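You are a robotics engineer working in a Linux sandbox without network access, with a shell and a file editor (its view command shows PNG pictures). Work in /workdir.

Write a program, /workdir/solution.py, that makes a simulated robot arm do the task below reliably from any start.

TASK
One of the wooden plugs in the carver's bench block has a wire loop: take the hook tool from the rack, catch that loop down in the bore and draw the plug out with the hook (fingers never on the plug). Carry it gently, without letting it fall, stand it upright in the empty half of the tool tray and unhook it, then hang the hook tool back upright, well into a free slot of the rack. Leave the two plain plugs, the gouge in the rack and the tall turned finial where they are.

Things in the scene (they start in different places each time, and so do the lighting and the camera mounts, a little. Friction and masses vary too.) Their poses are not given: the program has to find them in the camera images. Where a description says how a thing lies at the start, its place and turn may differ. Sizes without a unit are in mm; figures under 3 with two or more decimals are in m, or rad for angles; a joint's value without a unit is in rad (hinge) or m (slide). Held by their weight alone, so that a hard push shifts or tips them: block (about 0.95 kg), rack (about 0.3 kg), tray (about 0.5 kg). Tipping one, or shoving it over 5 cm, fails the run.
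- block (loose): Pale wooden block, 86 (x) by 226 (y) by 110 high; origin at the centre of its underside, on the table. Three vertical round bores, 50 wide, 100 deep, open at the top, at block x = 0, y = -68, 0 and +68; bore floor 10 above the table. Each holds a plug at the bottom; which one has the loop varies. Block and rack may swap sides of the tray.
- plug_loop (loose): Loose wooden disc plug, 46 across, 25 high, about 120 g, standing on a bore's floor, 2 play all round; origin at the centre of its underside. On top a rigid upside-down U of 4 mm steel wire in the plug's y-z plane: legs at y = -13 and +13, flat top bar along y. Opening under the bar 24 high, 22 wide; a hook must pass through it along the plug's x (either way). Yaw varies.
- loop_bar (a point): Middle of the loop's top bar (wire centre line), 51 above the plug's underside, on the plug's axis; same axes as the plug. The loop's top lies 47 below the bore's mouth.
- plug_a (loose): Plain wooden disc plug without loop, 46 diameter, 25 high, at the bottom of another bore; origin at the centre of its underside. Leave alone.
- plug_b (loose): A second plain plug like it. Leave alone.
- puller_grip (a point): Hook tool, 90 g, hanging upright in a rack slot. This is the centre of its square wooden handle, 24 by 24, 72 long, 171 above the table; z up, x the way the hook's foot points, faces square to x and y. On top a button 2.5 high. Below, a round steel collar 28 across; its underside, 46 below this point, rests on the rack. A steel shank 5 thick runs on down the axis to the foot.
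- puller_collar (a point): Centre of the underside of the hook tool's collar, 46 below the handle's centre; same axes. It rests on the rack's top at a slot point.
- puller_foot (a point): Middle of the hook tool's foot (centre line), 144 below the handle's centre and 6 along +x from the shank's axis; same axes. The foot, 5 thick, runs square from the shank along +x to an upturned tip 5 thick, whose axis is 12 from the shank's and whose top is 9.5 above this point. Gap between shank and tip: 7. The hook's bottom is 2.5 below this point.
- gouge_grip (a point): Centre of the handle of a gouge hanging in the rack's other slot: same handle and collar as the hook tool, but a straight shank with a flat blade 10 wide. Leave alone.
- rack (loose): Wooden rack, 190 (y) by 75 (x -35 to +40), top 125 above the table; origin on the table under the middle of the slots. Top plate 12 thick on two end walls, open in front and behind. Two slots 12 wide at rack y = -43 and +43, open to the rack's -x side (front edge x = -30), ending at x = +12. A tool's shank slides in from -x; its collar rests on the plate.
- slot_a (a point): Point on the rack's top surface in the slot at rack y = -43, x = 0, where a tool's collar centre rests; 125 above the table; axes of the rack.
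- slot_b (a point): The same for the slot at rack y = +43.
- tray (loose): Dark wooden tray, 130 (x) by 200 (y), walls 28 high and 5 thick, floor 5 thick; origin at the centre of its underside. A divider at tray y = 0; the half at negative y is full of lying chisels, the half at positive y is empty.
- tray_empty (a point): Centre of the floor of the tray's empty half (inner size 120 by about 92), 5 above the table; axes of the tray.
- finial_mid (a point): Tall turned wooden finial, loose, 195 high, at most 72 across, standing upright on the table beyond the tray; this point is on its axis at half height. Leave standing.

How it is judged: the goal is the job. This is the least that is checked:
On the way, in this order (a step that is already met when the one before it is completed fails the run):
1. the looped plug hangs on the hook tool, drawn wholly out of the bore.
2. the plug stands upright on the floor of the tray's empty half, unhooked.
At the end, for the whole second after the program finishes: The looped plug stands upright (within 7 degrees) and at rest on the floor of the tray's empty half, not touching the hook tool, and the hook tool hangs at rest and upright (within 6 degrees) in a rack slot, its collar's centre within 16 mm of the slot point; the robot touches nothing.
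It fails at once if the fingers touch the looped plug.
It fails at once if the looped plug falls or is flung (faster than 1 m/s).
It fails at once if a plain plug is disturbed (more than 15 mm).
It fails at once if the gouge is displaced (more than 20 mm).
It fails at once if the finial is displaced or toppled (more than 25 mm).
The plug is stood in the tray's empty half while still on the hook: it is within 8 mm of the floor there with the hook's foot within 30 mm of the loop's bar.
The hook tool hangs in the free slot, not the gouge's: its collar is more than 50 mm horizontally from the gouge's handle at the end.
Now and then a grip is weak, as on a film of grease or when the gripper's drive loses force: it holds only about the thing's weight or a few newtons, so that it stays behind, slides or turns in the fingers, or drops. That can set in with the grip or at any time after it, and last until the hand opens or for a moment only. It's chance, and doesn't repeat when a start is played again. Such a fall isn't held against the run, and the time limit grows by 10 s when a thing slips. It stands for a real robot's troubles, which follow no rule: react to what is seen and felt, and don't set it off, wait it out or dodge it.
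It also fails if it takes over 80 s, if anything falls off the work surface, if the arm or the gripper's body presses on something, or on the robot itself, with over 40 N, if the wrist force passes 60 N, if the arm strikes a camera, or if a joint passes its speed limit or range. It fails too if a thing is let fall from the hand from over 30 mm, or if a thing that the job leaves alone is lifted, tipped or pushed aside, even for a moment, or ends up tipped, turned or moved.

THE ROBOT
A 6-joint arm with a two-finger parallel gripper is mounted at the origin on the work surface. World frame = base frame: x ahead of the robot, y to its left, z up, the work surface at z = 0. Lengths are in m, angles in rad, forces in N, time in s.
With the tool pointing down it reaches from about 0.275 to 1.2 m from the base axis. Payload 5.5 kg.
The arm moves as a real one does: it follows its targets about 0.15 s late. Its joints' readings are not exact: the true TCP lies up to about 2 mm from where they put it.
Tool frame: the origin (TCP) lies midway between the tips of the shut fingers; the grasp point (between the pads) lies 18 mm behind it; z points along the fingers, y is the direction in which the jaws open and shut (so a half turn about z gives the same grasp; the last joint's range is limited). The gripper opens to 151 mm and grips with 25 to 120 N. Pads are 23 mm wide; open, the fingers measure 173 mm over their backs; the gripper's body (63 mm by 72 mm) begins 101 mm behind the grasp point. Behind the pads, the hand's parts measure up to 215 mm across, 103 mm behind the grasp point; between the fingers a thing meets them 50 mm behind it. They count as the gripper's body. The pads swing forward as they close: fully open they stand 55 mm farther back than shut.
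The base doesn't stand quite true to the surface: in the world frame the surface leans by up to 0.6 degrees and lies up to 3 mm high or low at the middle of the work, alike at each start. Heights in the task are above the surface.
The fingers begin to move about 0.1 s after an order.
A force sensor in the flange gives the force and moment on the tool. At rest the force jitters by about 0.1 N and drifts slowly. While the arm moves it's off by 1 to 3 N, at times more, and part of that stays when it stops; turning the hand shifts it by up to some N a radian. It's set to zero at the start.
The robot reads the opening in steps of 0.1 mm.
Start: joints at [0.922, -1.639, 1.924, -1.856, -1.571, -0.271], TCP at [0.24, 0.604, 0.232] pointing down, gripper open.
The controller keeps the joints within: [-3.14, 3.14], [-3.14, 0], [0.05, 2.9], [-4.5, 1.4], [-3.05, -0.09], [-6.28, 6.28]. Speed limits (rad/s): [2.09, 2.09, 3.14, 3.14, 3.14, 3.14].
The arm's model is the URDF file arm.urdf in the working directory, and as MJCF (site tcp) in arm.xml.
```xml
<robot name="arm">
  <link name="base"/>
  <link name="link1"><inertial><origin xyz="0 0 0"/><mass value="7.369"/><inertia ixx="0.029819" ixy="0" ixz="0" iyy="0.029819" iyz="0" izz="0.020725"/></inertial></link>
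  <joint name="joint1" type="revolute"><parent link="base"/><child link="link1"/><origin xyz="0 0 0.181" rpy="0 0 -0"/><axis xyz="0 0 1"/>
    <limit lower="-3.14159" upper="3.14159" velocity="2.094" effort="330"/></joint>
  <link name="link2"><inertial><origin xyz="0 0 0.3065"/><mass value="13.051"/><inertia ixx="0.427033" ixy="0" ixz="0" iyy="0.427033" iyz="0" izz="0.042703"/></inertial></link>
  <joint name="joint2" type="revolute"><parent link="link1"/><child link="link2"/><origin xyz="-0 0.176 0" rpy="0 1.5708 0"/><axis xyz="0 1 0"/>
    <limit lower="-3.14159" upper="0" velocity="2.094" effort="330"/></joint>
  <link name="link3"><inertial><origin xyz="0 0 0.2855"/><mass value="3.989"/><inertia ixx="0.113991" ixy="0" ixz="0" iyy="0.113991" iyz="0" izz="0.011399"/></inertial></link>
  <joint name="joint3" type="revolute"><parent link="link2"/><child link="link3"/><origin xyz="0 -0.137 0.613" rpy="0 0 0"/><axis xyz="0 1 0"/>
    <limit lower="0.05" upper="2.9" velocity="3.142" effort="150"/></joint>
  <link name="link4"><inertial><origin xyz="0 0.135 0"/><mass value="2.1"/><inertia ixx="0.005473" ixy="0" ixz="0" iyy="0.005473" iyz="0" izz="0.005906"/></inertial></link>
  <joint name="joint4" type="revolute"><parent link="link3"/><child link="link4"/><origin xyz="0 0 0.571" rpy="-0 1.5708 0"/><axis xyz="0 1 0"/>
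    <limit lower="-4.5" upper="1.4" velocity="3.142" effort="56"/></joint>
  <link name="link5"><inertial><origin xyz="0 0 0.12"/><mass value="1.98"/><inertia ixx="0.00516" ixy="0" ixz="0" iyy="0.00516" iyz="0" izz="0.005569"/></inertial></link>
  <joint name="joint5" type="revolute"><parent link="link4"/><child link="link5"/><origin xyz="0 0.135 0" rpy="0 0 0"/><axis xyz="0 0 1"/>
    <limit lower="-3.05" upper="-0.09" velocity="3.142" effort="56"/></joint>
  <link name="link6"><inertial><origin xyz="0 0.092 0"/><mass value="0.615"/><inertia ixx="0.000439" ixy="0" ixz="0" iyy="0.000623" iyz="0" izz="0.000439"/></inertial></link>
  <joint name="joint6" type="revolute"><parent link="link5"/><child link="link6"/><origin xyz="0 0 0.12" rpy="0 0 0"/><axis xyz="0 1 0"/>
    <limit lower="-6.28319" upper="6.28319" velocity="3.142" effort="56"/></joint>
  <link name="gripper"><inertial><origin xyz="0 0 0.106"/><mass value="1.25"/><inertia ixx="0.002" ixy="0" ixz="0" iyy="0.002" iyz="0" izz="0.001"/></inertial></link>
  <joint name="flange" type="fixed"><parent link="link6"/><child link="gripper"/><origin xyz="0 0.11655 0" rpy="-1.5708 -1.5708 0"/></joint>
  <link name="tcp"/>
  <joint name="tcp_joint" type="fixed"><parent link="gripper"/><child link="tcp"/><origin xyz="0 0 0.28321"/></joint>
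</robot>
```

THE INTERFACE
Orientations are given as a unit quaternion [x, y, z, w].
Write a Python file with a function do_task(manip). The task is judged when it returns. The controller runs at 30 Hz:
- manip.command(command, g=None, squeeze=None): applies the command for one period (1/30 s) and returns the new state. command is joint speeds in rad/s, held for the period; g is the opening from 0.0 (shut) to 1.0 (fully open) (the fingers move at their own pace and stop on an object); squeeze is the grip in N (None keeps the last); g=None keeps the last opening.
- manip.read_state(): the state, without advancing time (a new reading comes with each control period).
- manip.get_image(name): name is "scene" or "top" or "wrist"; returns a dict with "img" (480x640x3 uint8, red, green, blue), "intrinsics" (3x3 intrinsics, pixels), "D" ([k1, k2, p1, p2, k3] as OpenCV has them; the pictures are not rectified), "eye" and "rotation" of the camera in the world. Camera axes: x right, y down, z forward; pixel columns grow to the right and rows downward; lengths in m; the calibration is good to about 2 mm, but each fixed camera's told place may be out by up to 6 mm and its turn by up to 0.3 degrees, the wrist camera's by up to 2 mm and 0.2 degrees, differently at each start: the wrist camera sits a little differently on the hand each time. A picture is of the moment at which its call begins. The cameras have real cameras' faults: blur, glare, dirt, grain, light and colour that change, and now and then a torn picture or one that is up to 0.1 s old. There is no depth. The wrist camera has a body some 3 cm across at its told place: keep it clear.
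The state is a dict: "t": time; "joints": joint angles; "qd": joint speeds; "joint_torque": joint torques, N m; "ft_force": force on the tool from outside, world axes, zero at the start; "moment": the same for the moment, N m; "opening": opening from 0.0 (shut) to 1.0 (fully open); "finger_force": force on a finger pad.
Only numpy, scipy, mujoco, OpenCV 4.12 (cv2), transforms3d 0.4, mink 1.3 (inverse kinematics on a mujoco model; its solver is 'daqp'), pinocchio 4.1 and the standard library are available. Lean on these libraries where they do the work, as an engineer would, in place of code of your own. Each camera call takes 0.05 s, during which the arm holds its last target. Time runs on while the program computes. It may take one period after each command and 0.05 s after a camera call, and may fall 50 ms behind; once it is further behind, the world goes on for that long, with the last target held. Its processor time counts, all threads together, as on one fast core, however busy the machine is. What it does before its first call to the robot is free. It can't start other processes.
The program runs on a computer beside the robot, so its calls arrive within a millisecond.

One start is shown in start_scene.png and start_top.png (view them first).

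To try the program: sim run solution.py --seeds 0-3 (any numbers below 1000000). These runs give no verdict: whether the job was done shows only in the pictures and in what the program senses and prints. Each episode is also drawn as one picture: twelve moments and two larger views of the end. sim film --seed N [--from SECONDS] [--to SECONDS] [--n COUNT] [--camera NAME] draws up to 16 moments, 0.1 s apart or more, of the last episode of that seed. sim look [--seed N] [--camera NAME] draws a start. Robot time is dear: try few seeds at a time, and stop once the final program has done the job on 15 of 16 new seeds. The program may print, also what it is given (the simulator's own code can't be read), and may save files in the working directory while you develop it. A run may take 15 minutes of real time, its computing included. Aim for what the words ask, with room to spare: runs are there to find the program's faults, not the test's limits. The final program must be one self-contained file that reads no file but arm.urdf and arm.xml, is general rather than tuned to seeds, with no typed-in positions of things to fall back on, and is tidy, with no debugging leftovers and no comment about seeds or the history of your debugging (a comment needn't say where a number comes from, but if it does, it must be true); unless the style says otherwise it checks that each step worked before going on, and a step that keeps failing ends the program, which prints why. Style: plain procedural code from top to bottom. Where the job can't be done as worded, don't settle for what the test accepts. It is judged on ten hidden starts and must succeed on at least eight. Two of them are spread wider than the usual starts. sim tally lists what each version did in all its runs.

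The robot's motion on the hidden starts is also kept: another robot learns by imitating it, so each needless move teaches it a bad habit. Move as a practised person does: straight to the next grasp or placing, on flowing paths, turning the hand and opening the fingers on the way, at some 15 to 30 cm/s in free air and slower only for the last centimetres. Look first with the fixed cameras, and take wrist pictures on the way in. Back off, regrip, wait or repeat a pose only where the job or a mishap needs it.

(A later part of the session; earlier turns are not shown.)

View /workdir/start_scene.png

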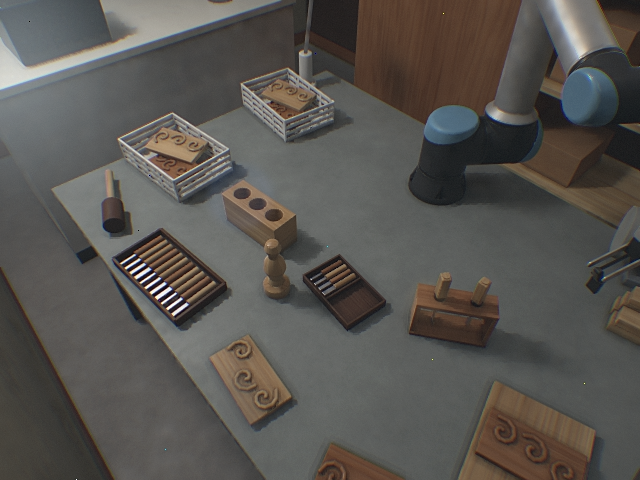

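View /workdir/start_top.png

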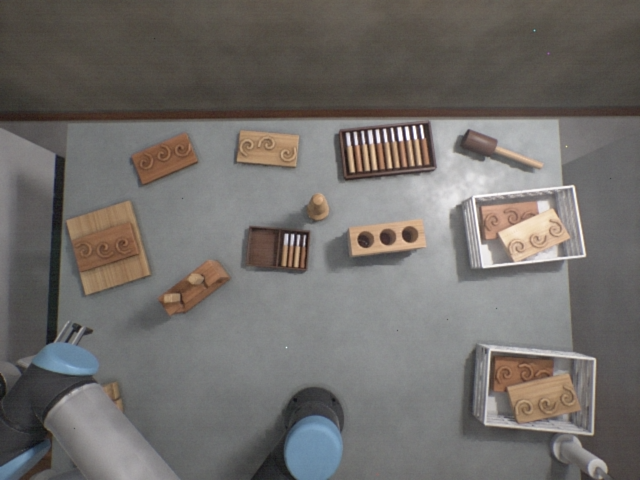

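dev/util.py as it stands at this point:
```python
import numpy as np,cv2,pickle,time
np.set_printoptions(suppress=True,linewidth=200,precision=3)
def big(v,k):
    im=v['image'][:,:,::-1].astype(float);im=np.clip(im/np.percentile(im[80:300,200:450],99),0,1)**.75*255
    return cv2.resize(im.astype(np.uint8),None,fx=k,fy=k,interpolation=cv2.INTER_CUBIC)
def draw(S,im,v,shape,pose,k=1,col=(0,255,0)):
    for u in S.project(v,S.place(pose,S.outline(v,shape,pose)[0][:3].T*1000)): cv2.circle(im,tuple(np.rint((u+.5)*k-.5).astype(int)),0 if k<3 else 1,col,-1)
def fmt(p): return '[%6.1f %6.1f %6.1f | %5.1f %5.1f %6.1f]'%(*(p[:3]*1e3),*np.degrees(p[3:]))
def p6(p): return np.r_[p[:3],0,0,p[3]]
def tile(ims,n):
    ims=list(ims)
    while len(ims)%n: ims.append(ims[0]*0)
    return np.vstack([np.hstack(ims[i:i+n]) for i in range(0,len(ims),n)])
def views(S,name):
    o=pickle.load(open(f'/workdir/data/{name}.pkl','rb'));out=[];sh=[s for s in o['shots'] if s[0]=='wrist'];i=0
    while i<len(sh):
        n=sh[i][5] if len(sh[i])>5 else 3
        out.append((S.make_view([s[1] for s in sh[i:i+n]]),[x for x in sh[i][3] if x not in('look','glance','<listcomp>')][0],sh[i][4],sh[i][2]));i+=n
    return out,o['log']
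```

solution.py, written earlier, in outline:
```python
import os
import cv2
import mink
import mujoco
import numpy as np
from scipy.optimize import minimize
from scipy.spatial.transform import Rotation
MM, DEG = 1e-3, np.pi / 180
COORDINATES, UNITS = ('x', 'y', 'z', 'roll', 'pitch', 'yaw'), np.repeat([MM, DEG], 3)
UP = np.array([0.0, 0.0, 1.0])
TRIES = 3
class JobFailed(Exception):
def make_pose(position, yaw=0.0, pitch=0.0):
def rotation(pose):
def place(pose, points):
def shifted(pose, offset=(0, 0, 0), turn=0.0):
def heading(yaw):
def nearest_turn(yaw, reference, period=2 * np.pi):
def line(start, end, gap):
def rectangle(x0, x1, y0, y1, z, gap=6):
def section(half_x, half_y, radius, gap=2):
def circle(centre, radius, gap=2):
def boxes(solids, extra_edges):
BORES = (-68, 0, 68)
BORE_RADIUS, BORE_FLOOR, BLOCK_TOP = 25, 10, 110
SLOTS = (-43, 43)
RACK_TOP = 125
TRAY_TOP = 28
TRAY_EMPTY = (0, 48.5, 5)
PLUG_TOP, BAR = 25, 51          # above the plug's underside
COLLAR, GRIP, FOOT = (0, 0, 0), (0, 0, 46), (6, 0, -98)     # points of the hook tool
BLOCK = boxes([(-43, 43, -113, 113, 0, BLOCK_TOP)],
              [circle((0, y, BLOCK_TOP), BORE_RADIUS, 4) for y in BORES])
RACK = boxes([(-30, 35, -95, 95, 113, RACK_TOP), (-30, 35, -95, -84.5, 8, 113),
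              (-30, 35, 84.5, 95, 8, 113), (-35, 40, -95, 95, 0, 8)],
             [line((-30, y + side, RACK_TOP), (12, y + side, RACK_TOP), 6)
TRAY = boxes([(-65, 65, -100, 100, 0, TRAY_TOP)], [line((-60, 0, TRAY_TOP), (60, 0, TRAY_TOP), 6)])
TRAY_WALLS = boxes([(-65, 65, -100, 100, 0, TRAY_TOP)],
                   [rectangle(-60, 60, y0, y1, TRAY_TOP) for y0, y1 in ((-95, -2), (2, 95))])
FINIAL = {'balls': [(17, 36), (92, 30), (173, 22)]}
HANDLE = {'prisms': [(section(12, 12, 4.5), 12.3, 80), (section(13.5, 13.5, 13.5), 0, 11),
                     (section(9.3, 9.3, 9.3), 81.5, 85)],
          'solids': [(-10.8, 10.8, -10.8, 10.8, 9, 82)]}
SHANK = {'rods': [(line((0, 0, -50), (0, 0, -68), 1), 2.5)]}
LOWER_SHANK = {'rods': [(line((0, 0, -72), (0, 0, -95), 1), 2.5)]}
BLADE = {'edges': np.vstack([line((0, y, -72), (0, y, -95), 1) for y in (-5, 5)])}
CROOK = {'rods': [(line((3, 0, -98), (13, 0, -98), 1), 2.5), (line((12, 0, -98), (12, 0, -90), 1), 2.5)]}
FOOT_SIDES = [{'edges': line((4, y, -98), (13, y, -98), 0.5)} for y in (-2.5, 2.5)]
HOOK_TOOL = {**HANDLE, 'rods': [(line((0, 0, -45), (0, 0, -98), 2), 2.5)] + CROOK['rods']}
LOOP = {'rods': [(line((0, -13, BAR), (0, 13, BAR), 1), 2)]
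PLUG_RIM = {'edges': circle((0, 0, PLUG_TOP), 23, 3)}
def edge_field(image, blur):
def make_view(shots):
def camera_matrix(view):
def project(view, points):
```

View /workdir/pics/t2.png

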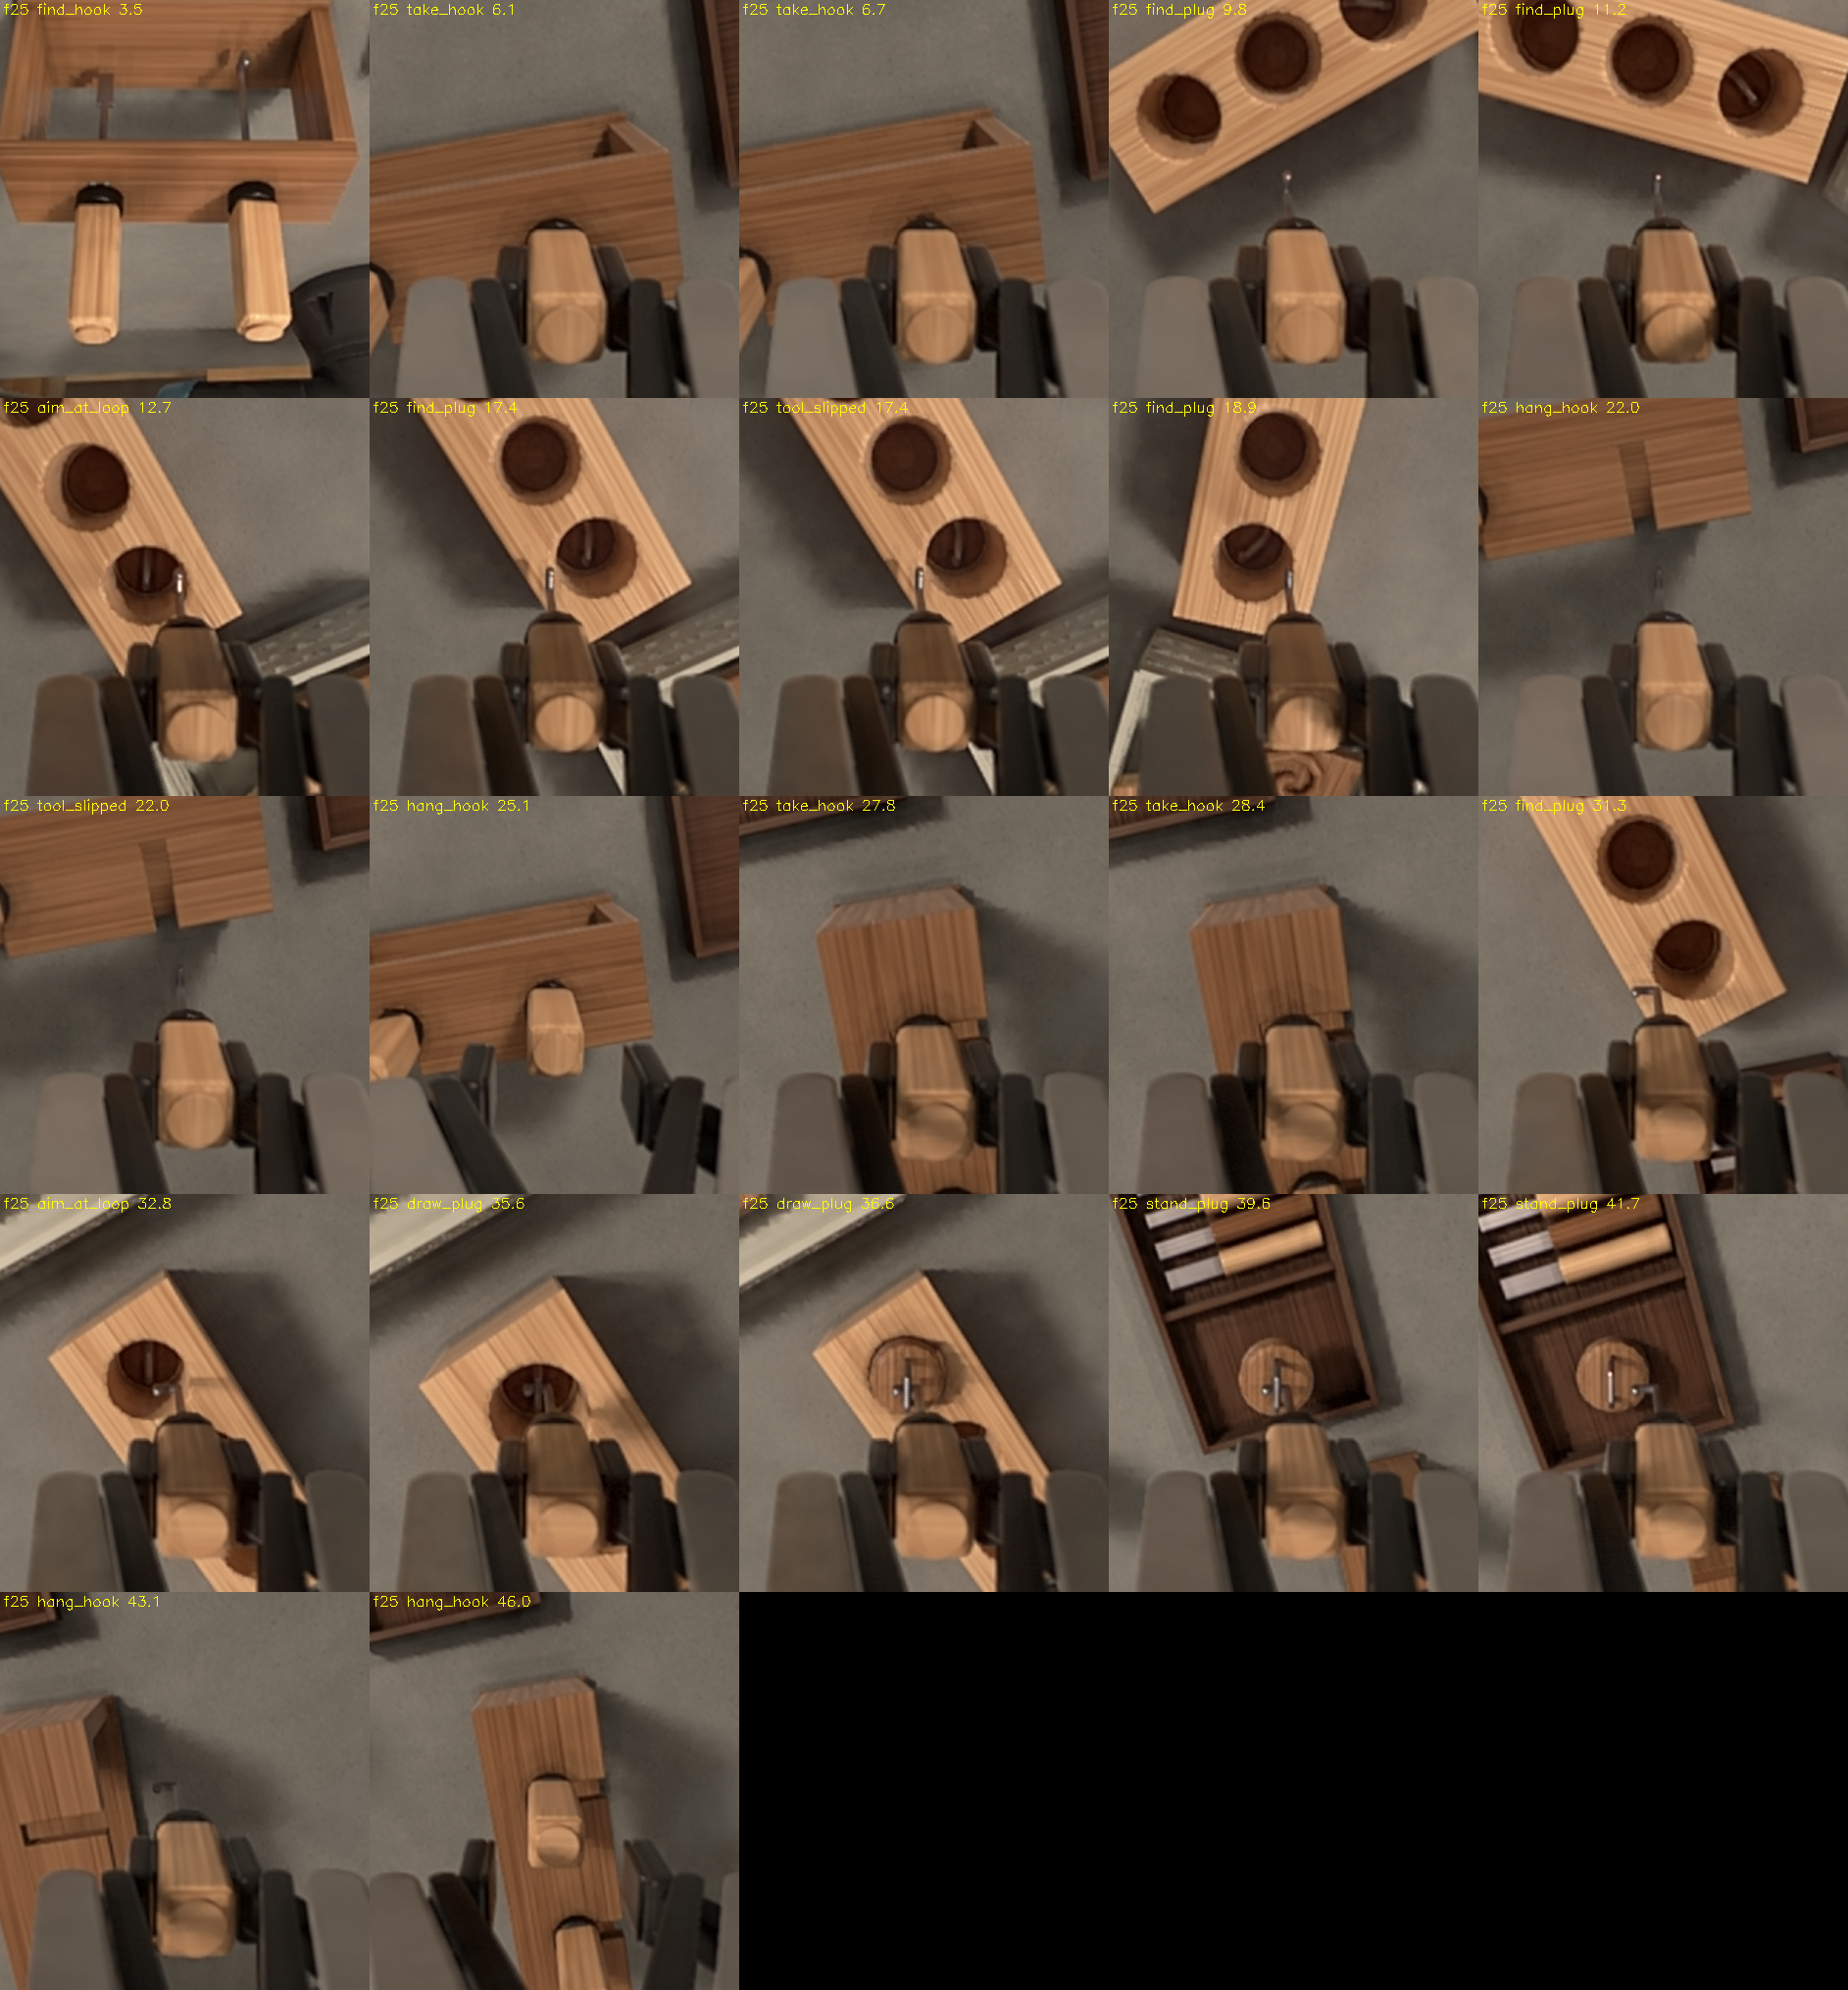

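```bash
cd /workdir; cat > dev/t10.py <<'E'
from util import *
import sys;sys.path.insert(0,'/workdir');import solution as S
from solution import *
for name in sys.argv[1:]:
    V,log=views(S,name)
    hv=[x for x in V if x[1] in('aim_at_loop',)] or [x for x in V if x[1]=='draw_plug'][:1]
    fs=[round(float(foot_score(in_hand(l['arm'],v),l['arm']['held'])),2) for v,_,l,_ in hv]
    sc=V[-1][2]['scene'];r=sc['rack']
    f=lambda v:fit(v,RACK,r,x=(7,1),y=(7,1),yaw=(2,.5))[0]
    r0,r1=f(V[1][0]),f(V[-1][0]);d=(place(r1,(0,sc['slot'],0))-place(r0,(0,sc['slot'],0)))@rotation(r)*1e3
    h,s=find_handle(V[-1][0],r1,sc['slot']);e=(h[:3]-place(r1,(0,sc['slot'],125)))@rotation(r)*1e3
    dv=[x for x in V if x[1]=='draw_plug'];b=dv[-1][2]['scene']['block']
    b0,b1=(fit(v,BLOCK,b,x=(6,1),y=(6,1),z=(12,2),yaw=(0,1))[0] for v in(hv[-1][0],dv[-1][0]))
    sv=[x for x in V if x[1]=='stand_plug'][-1];t=sv[2]['scene']['tray'];pl=make_pose(place(t,TRAY_EMPTY));p=find_rim(sv[0],pl,10)[0]
    tv=[x for x in V if x[1]=='stand_plug'][0];a=tv[2]['arm'];hp=np.r_[place(a['held'],FOOT-HANG*UP),a['held'][3:]];q=find_rim(in_hand(a,tv[0]),hp,7)[0]
    v0=V[0];sw=np.degrees(v0[2]['arm']['pose'][5]-v0[2]['scene']['rack'][5])
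    print(name,'foot@bore',fs,'swing %3.0f'%sw,'rack moved',d[:2].round(1),'%.1fdeg'%np.degrees(r1[5]-r0[5]),'collar off slot',e[:2].round(1),'block moved',((b1-b0)[:2]*1e3).round(1),'plug off centre',((p-pl)[:2]*1e3).round(1),'hang off',((q-hp)[:2]*1e3).round(1))
E
python3 dev/t10.py b{4..13} c{14..21} f{22..27} 2>&1 | grep -v Warn
```

```text
b4 foot@bore [0.7] swing   0 rack moved [-0.2 -0.9] -0.1deg collar off slot [-0.4  1.2] block moved [-0.8 -0.2] plug off centre [-0.8  0. ] hang off [ 0.8 -0.8]
b5 foot@bore [0.73] swing   0 rack moved [ 0.1 -0.1] -0.1deg collar off slot [1.9 0.1] block moved [0.1 0.2] plug off centre [0. 0.] hang off [0. 0.]
b6 foot@bore [0.59] swing   0 rack moved [ 0.4 -0.1] -0.1deg collar off slot [-0.9  1.1] block moved [-0.1 -0.1] plug off centre [-4.  -0.8] hang off [4. 0.]
b7 foot@bore [0.66] swing   0 rack moved [ 0.  -0.1] 0.2deg collar off slot [0.3 0.1] block moved [ 0.1 -0.2] plug off centre [ 0.  -0.8] hang off [-1.6  0. ]
b8 foot@bore [0.52] swing   0 rack moved [-0.3 -0.2] 0.2deg collar off slot [0.4 0.3] block moved [-0.3 -0.2] plug off centre [0. 0.] hang off [ 0.  -0.8]
b9 foot@bore [0.59] swing   0 rack moved [-0.7  0.3] -1.0deg collar off slot [0.2 0.4] block moved [-0.1  0.1] plug off centre [-0.8  0.8] hang off [-0.8  0. ]
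b10 foot@bore [0.73] swing   0 rack moved [-0.3 -0.4] 0.2deg collar off slot [0.2 0.2] block moved [-0.5  0. ] plug off centre [-0.8  0. ] hang off [0. 0.]
b11 foot@bore [0.62] swing   0 rack moved [-0.1  0.6] -0.2deg collar off slot [-0.  -0.1] block moved [-0.1 -0.4] plug off centre [ 0.  -0.8] hang off [0.8 0. ]
b12 foot@bore [0.65] swing   0 rack moved [-0.1 -0. ] -0.0deg collar off slot [ 1.2 -0.1] block moved [-0.6 -1.1] plug off centre [-0.8 -0.8] hang off [1.6 0. ]
b13 foot@bore [0.64] swing   0 rack moved [-1.3 -0.2] -0.8deg collar off slot [ 0.2 -1.1] block moved [-0.1 -0.1] plug off centre [-2.4  1.6] hang off [-4.  0.]
c14 foot@bore [0.83] swing -15 rack moved [ 1.4 -0.1] -1.4deg collar off slot [ 1.3 -0.4] block moved [0.3 0.1] plug off centre [-0.8  0. ] hang off [-0.8 -0.8]
c15 foot@bore [0.57] swing   0 rack moved [-1.7 -0.3] -2.1deg collar off slot [0.7 1.7] block moved [-0.3  0. ] plug off centre [-0.8 -0.8] hang off [-0.8  0. ]
c16 foot@bore [0.74] swing   0 rack moved [-0.4  0.1] -0.0deg collar off slot [1.3 0.2] block moved [-0.4 -0.6] plug off centre [ 0.  -0.8] hang off [ 0.8 -0.8]
c17 foot@bore [0.57] swing   0 rack moved [-0.5  3.6] -0.2deg collar off slot [ 1.1 -0.9] block moved [-0.3  0.3] plug off centre [-0.8  0. ] hang off [1.6 0.8]
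c18 foot@bore [0.31] swing   0 rack moved [-0.1 -0. ] 0.0deg collar off slot [-0.3  0.5] block moved [0.3 0.1] plug off centre [-0.8  1.6] hang off [-0.8 -0.8]
c19 foot@bore [0.69] swing   0 rack moved [0.5 0. ] -0.6deg collar off slot [-0.3  1. ] block moved [-0.2  0.6] plug off centre [-0.8  0. ] hang off [-0.8 -0.8]
c20 foot@bore [0.62] swing   0 rack moved [0.4 0.3] -0.1deg collar off slot [ 0.4 -0.3] block moved [0.2 0. ] plug off centre [-0.8  0. ] hang off [-0.8 -0.8]
c21 foot@bore [0.69] swing   0 rack moved [-0.7  0.5] -0.3deg collar off slot [0.9 1.1] block moved [0.1 0.1] plug off centre [0.8 1.6] hang off [0.8 0. ]
f22 foot@bore [0.15, 0.65] swing   0 rack moved [-0.4 -0.3] -0.7deg collar off slot [0.4 0.5] block moved [ 0.1 -0.6] plug off centre [0. 0.] hang off [-0.8  0. ]
f23 foot@bore [0.69, 0.68] swing   0 rack moved [ 0.2 -0.5] 0.2deg collar off slot [-5.6 -0.1] block moved [ 0.6 -0.1] plug off centre [-1.6 -2.4] hang off [-1.6  1.6]
f24 foot@bore [0.77] swing   0 rack moved [0.1 0.3] -0.2deg collar off slot [1.4 0.9] block moved [ 0.4 -0.6] plug off centre [-0.8  0.8] hang off [ 0.  -0.8]
f25 foot@bore [0.16, 0.19] swing   0 rack moved [ 1.4 -0.8] 0.2deg collar off slot [1. 0.] block moved [ 0.2 -0.3] plug off centre [0. 0.] hang off [0.  0.8]
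f26 foot@bore [0.49] swing   0 rack moved [8.1 2.4] 1.7deg collar off slot [-0.9  1.4] block moved [-0.7  0.4] plug off centre [ 0.  -1.6] hang off [0.8 0. ]
f27 foot@bore [0.68] swing   0 rack moved [11.   3.7] 2.1deg collar off slot [0.1 0.1] block moved [-0.3 -0.4] plug off centre [1.6 0. ] hang off [0.8 0. ]
```

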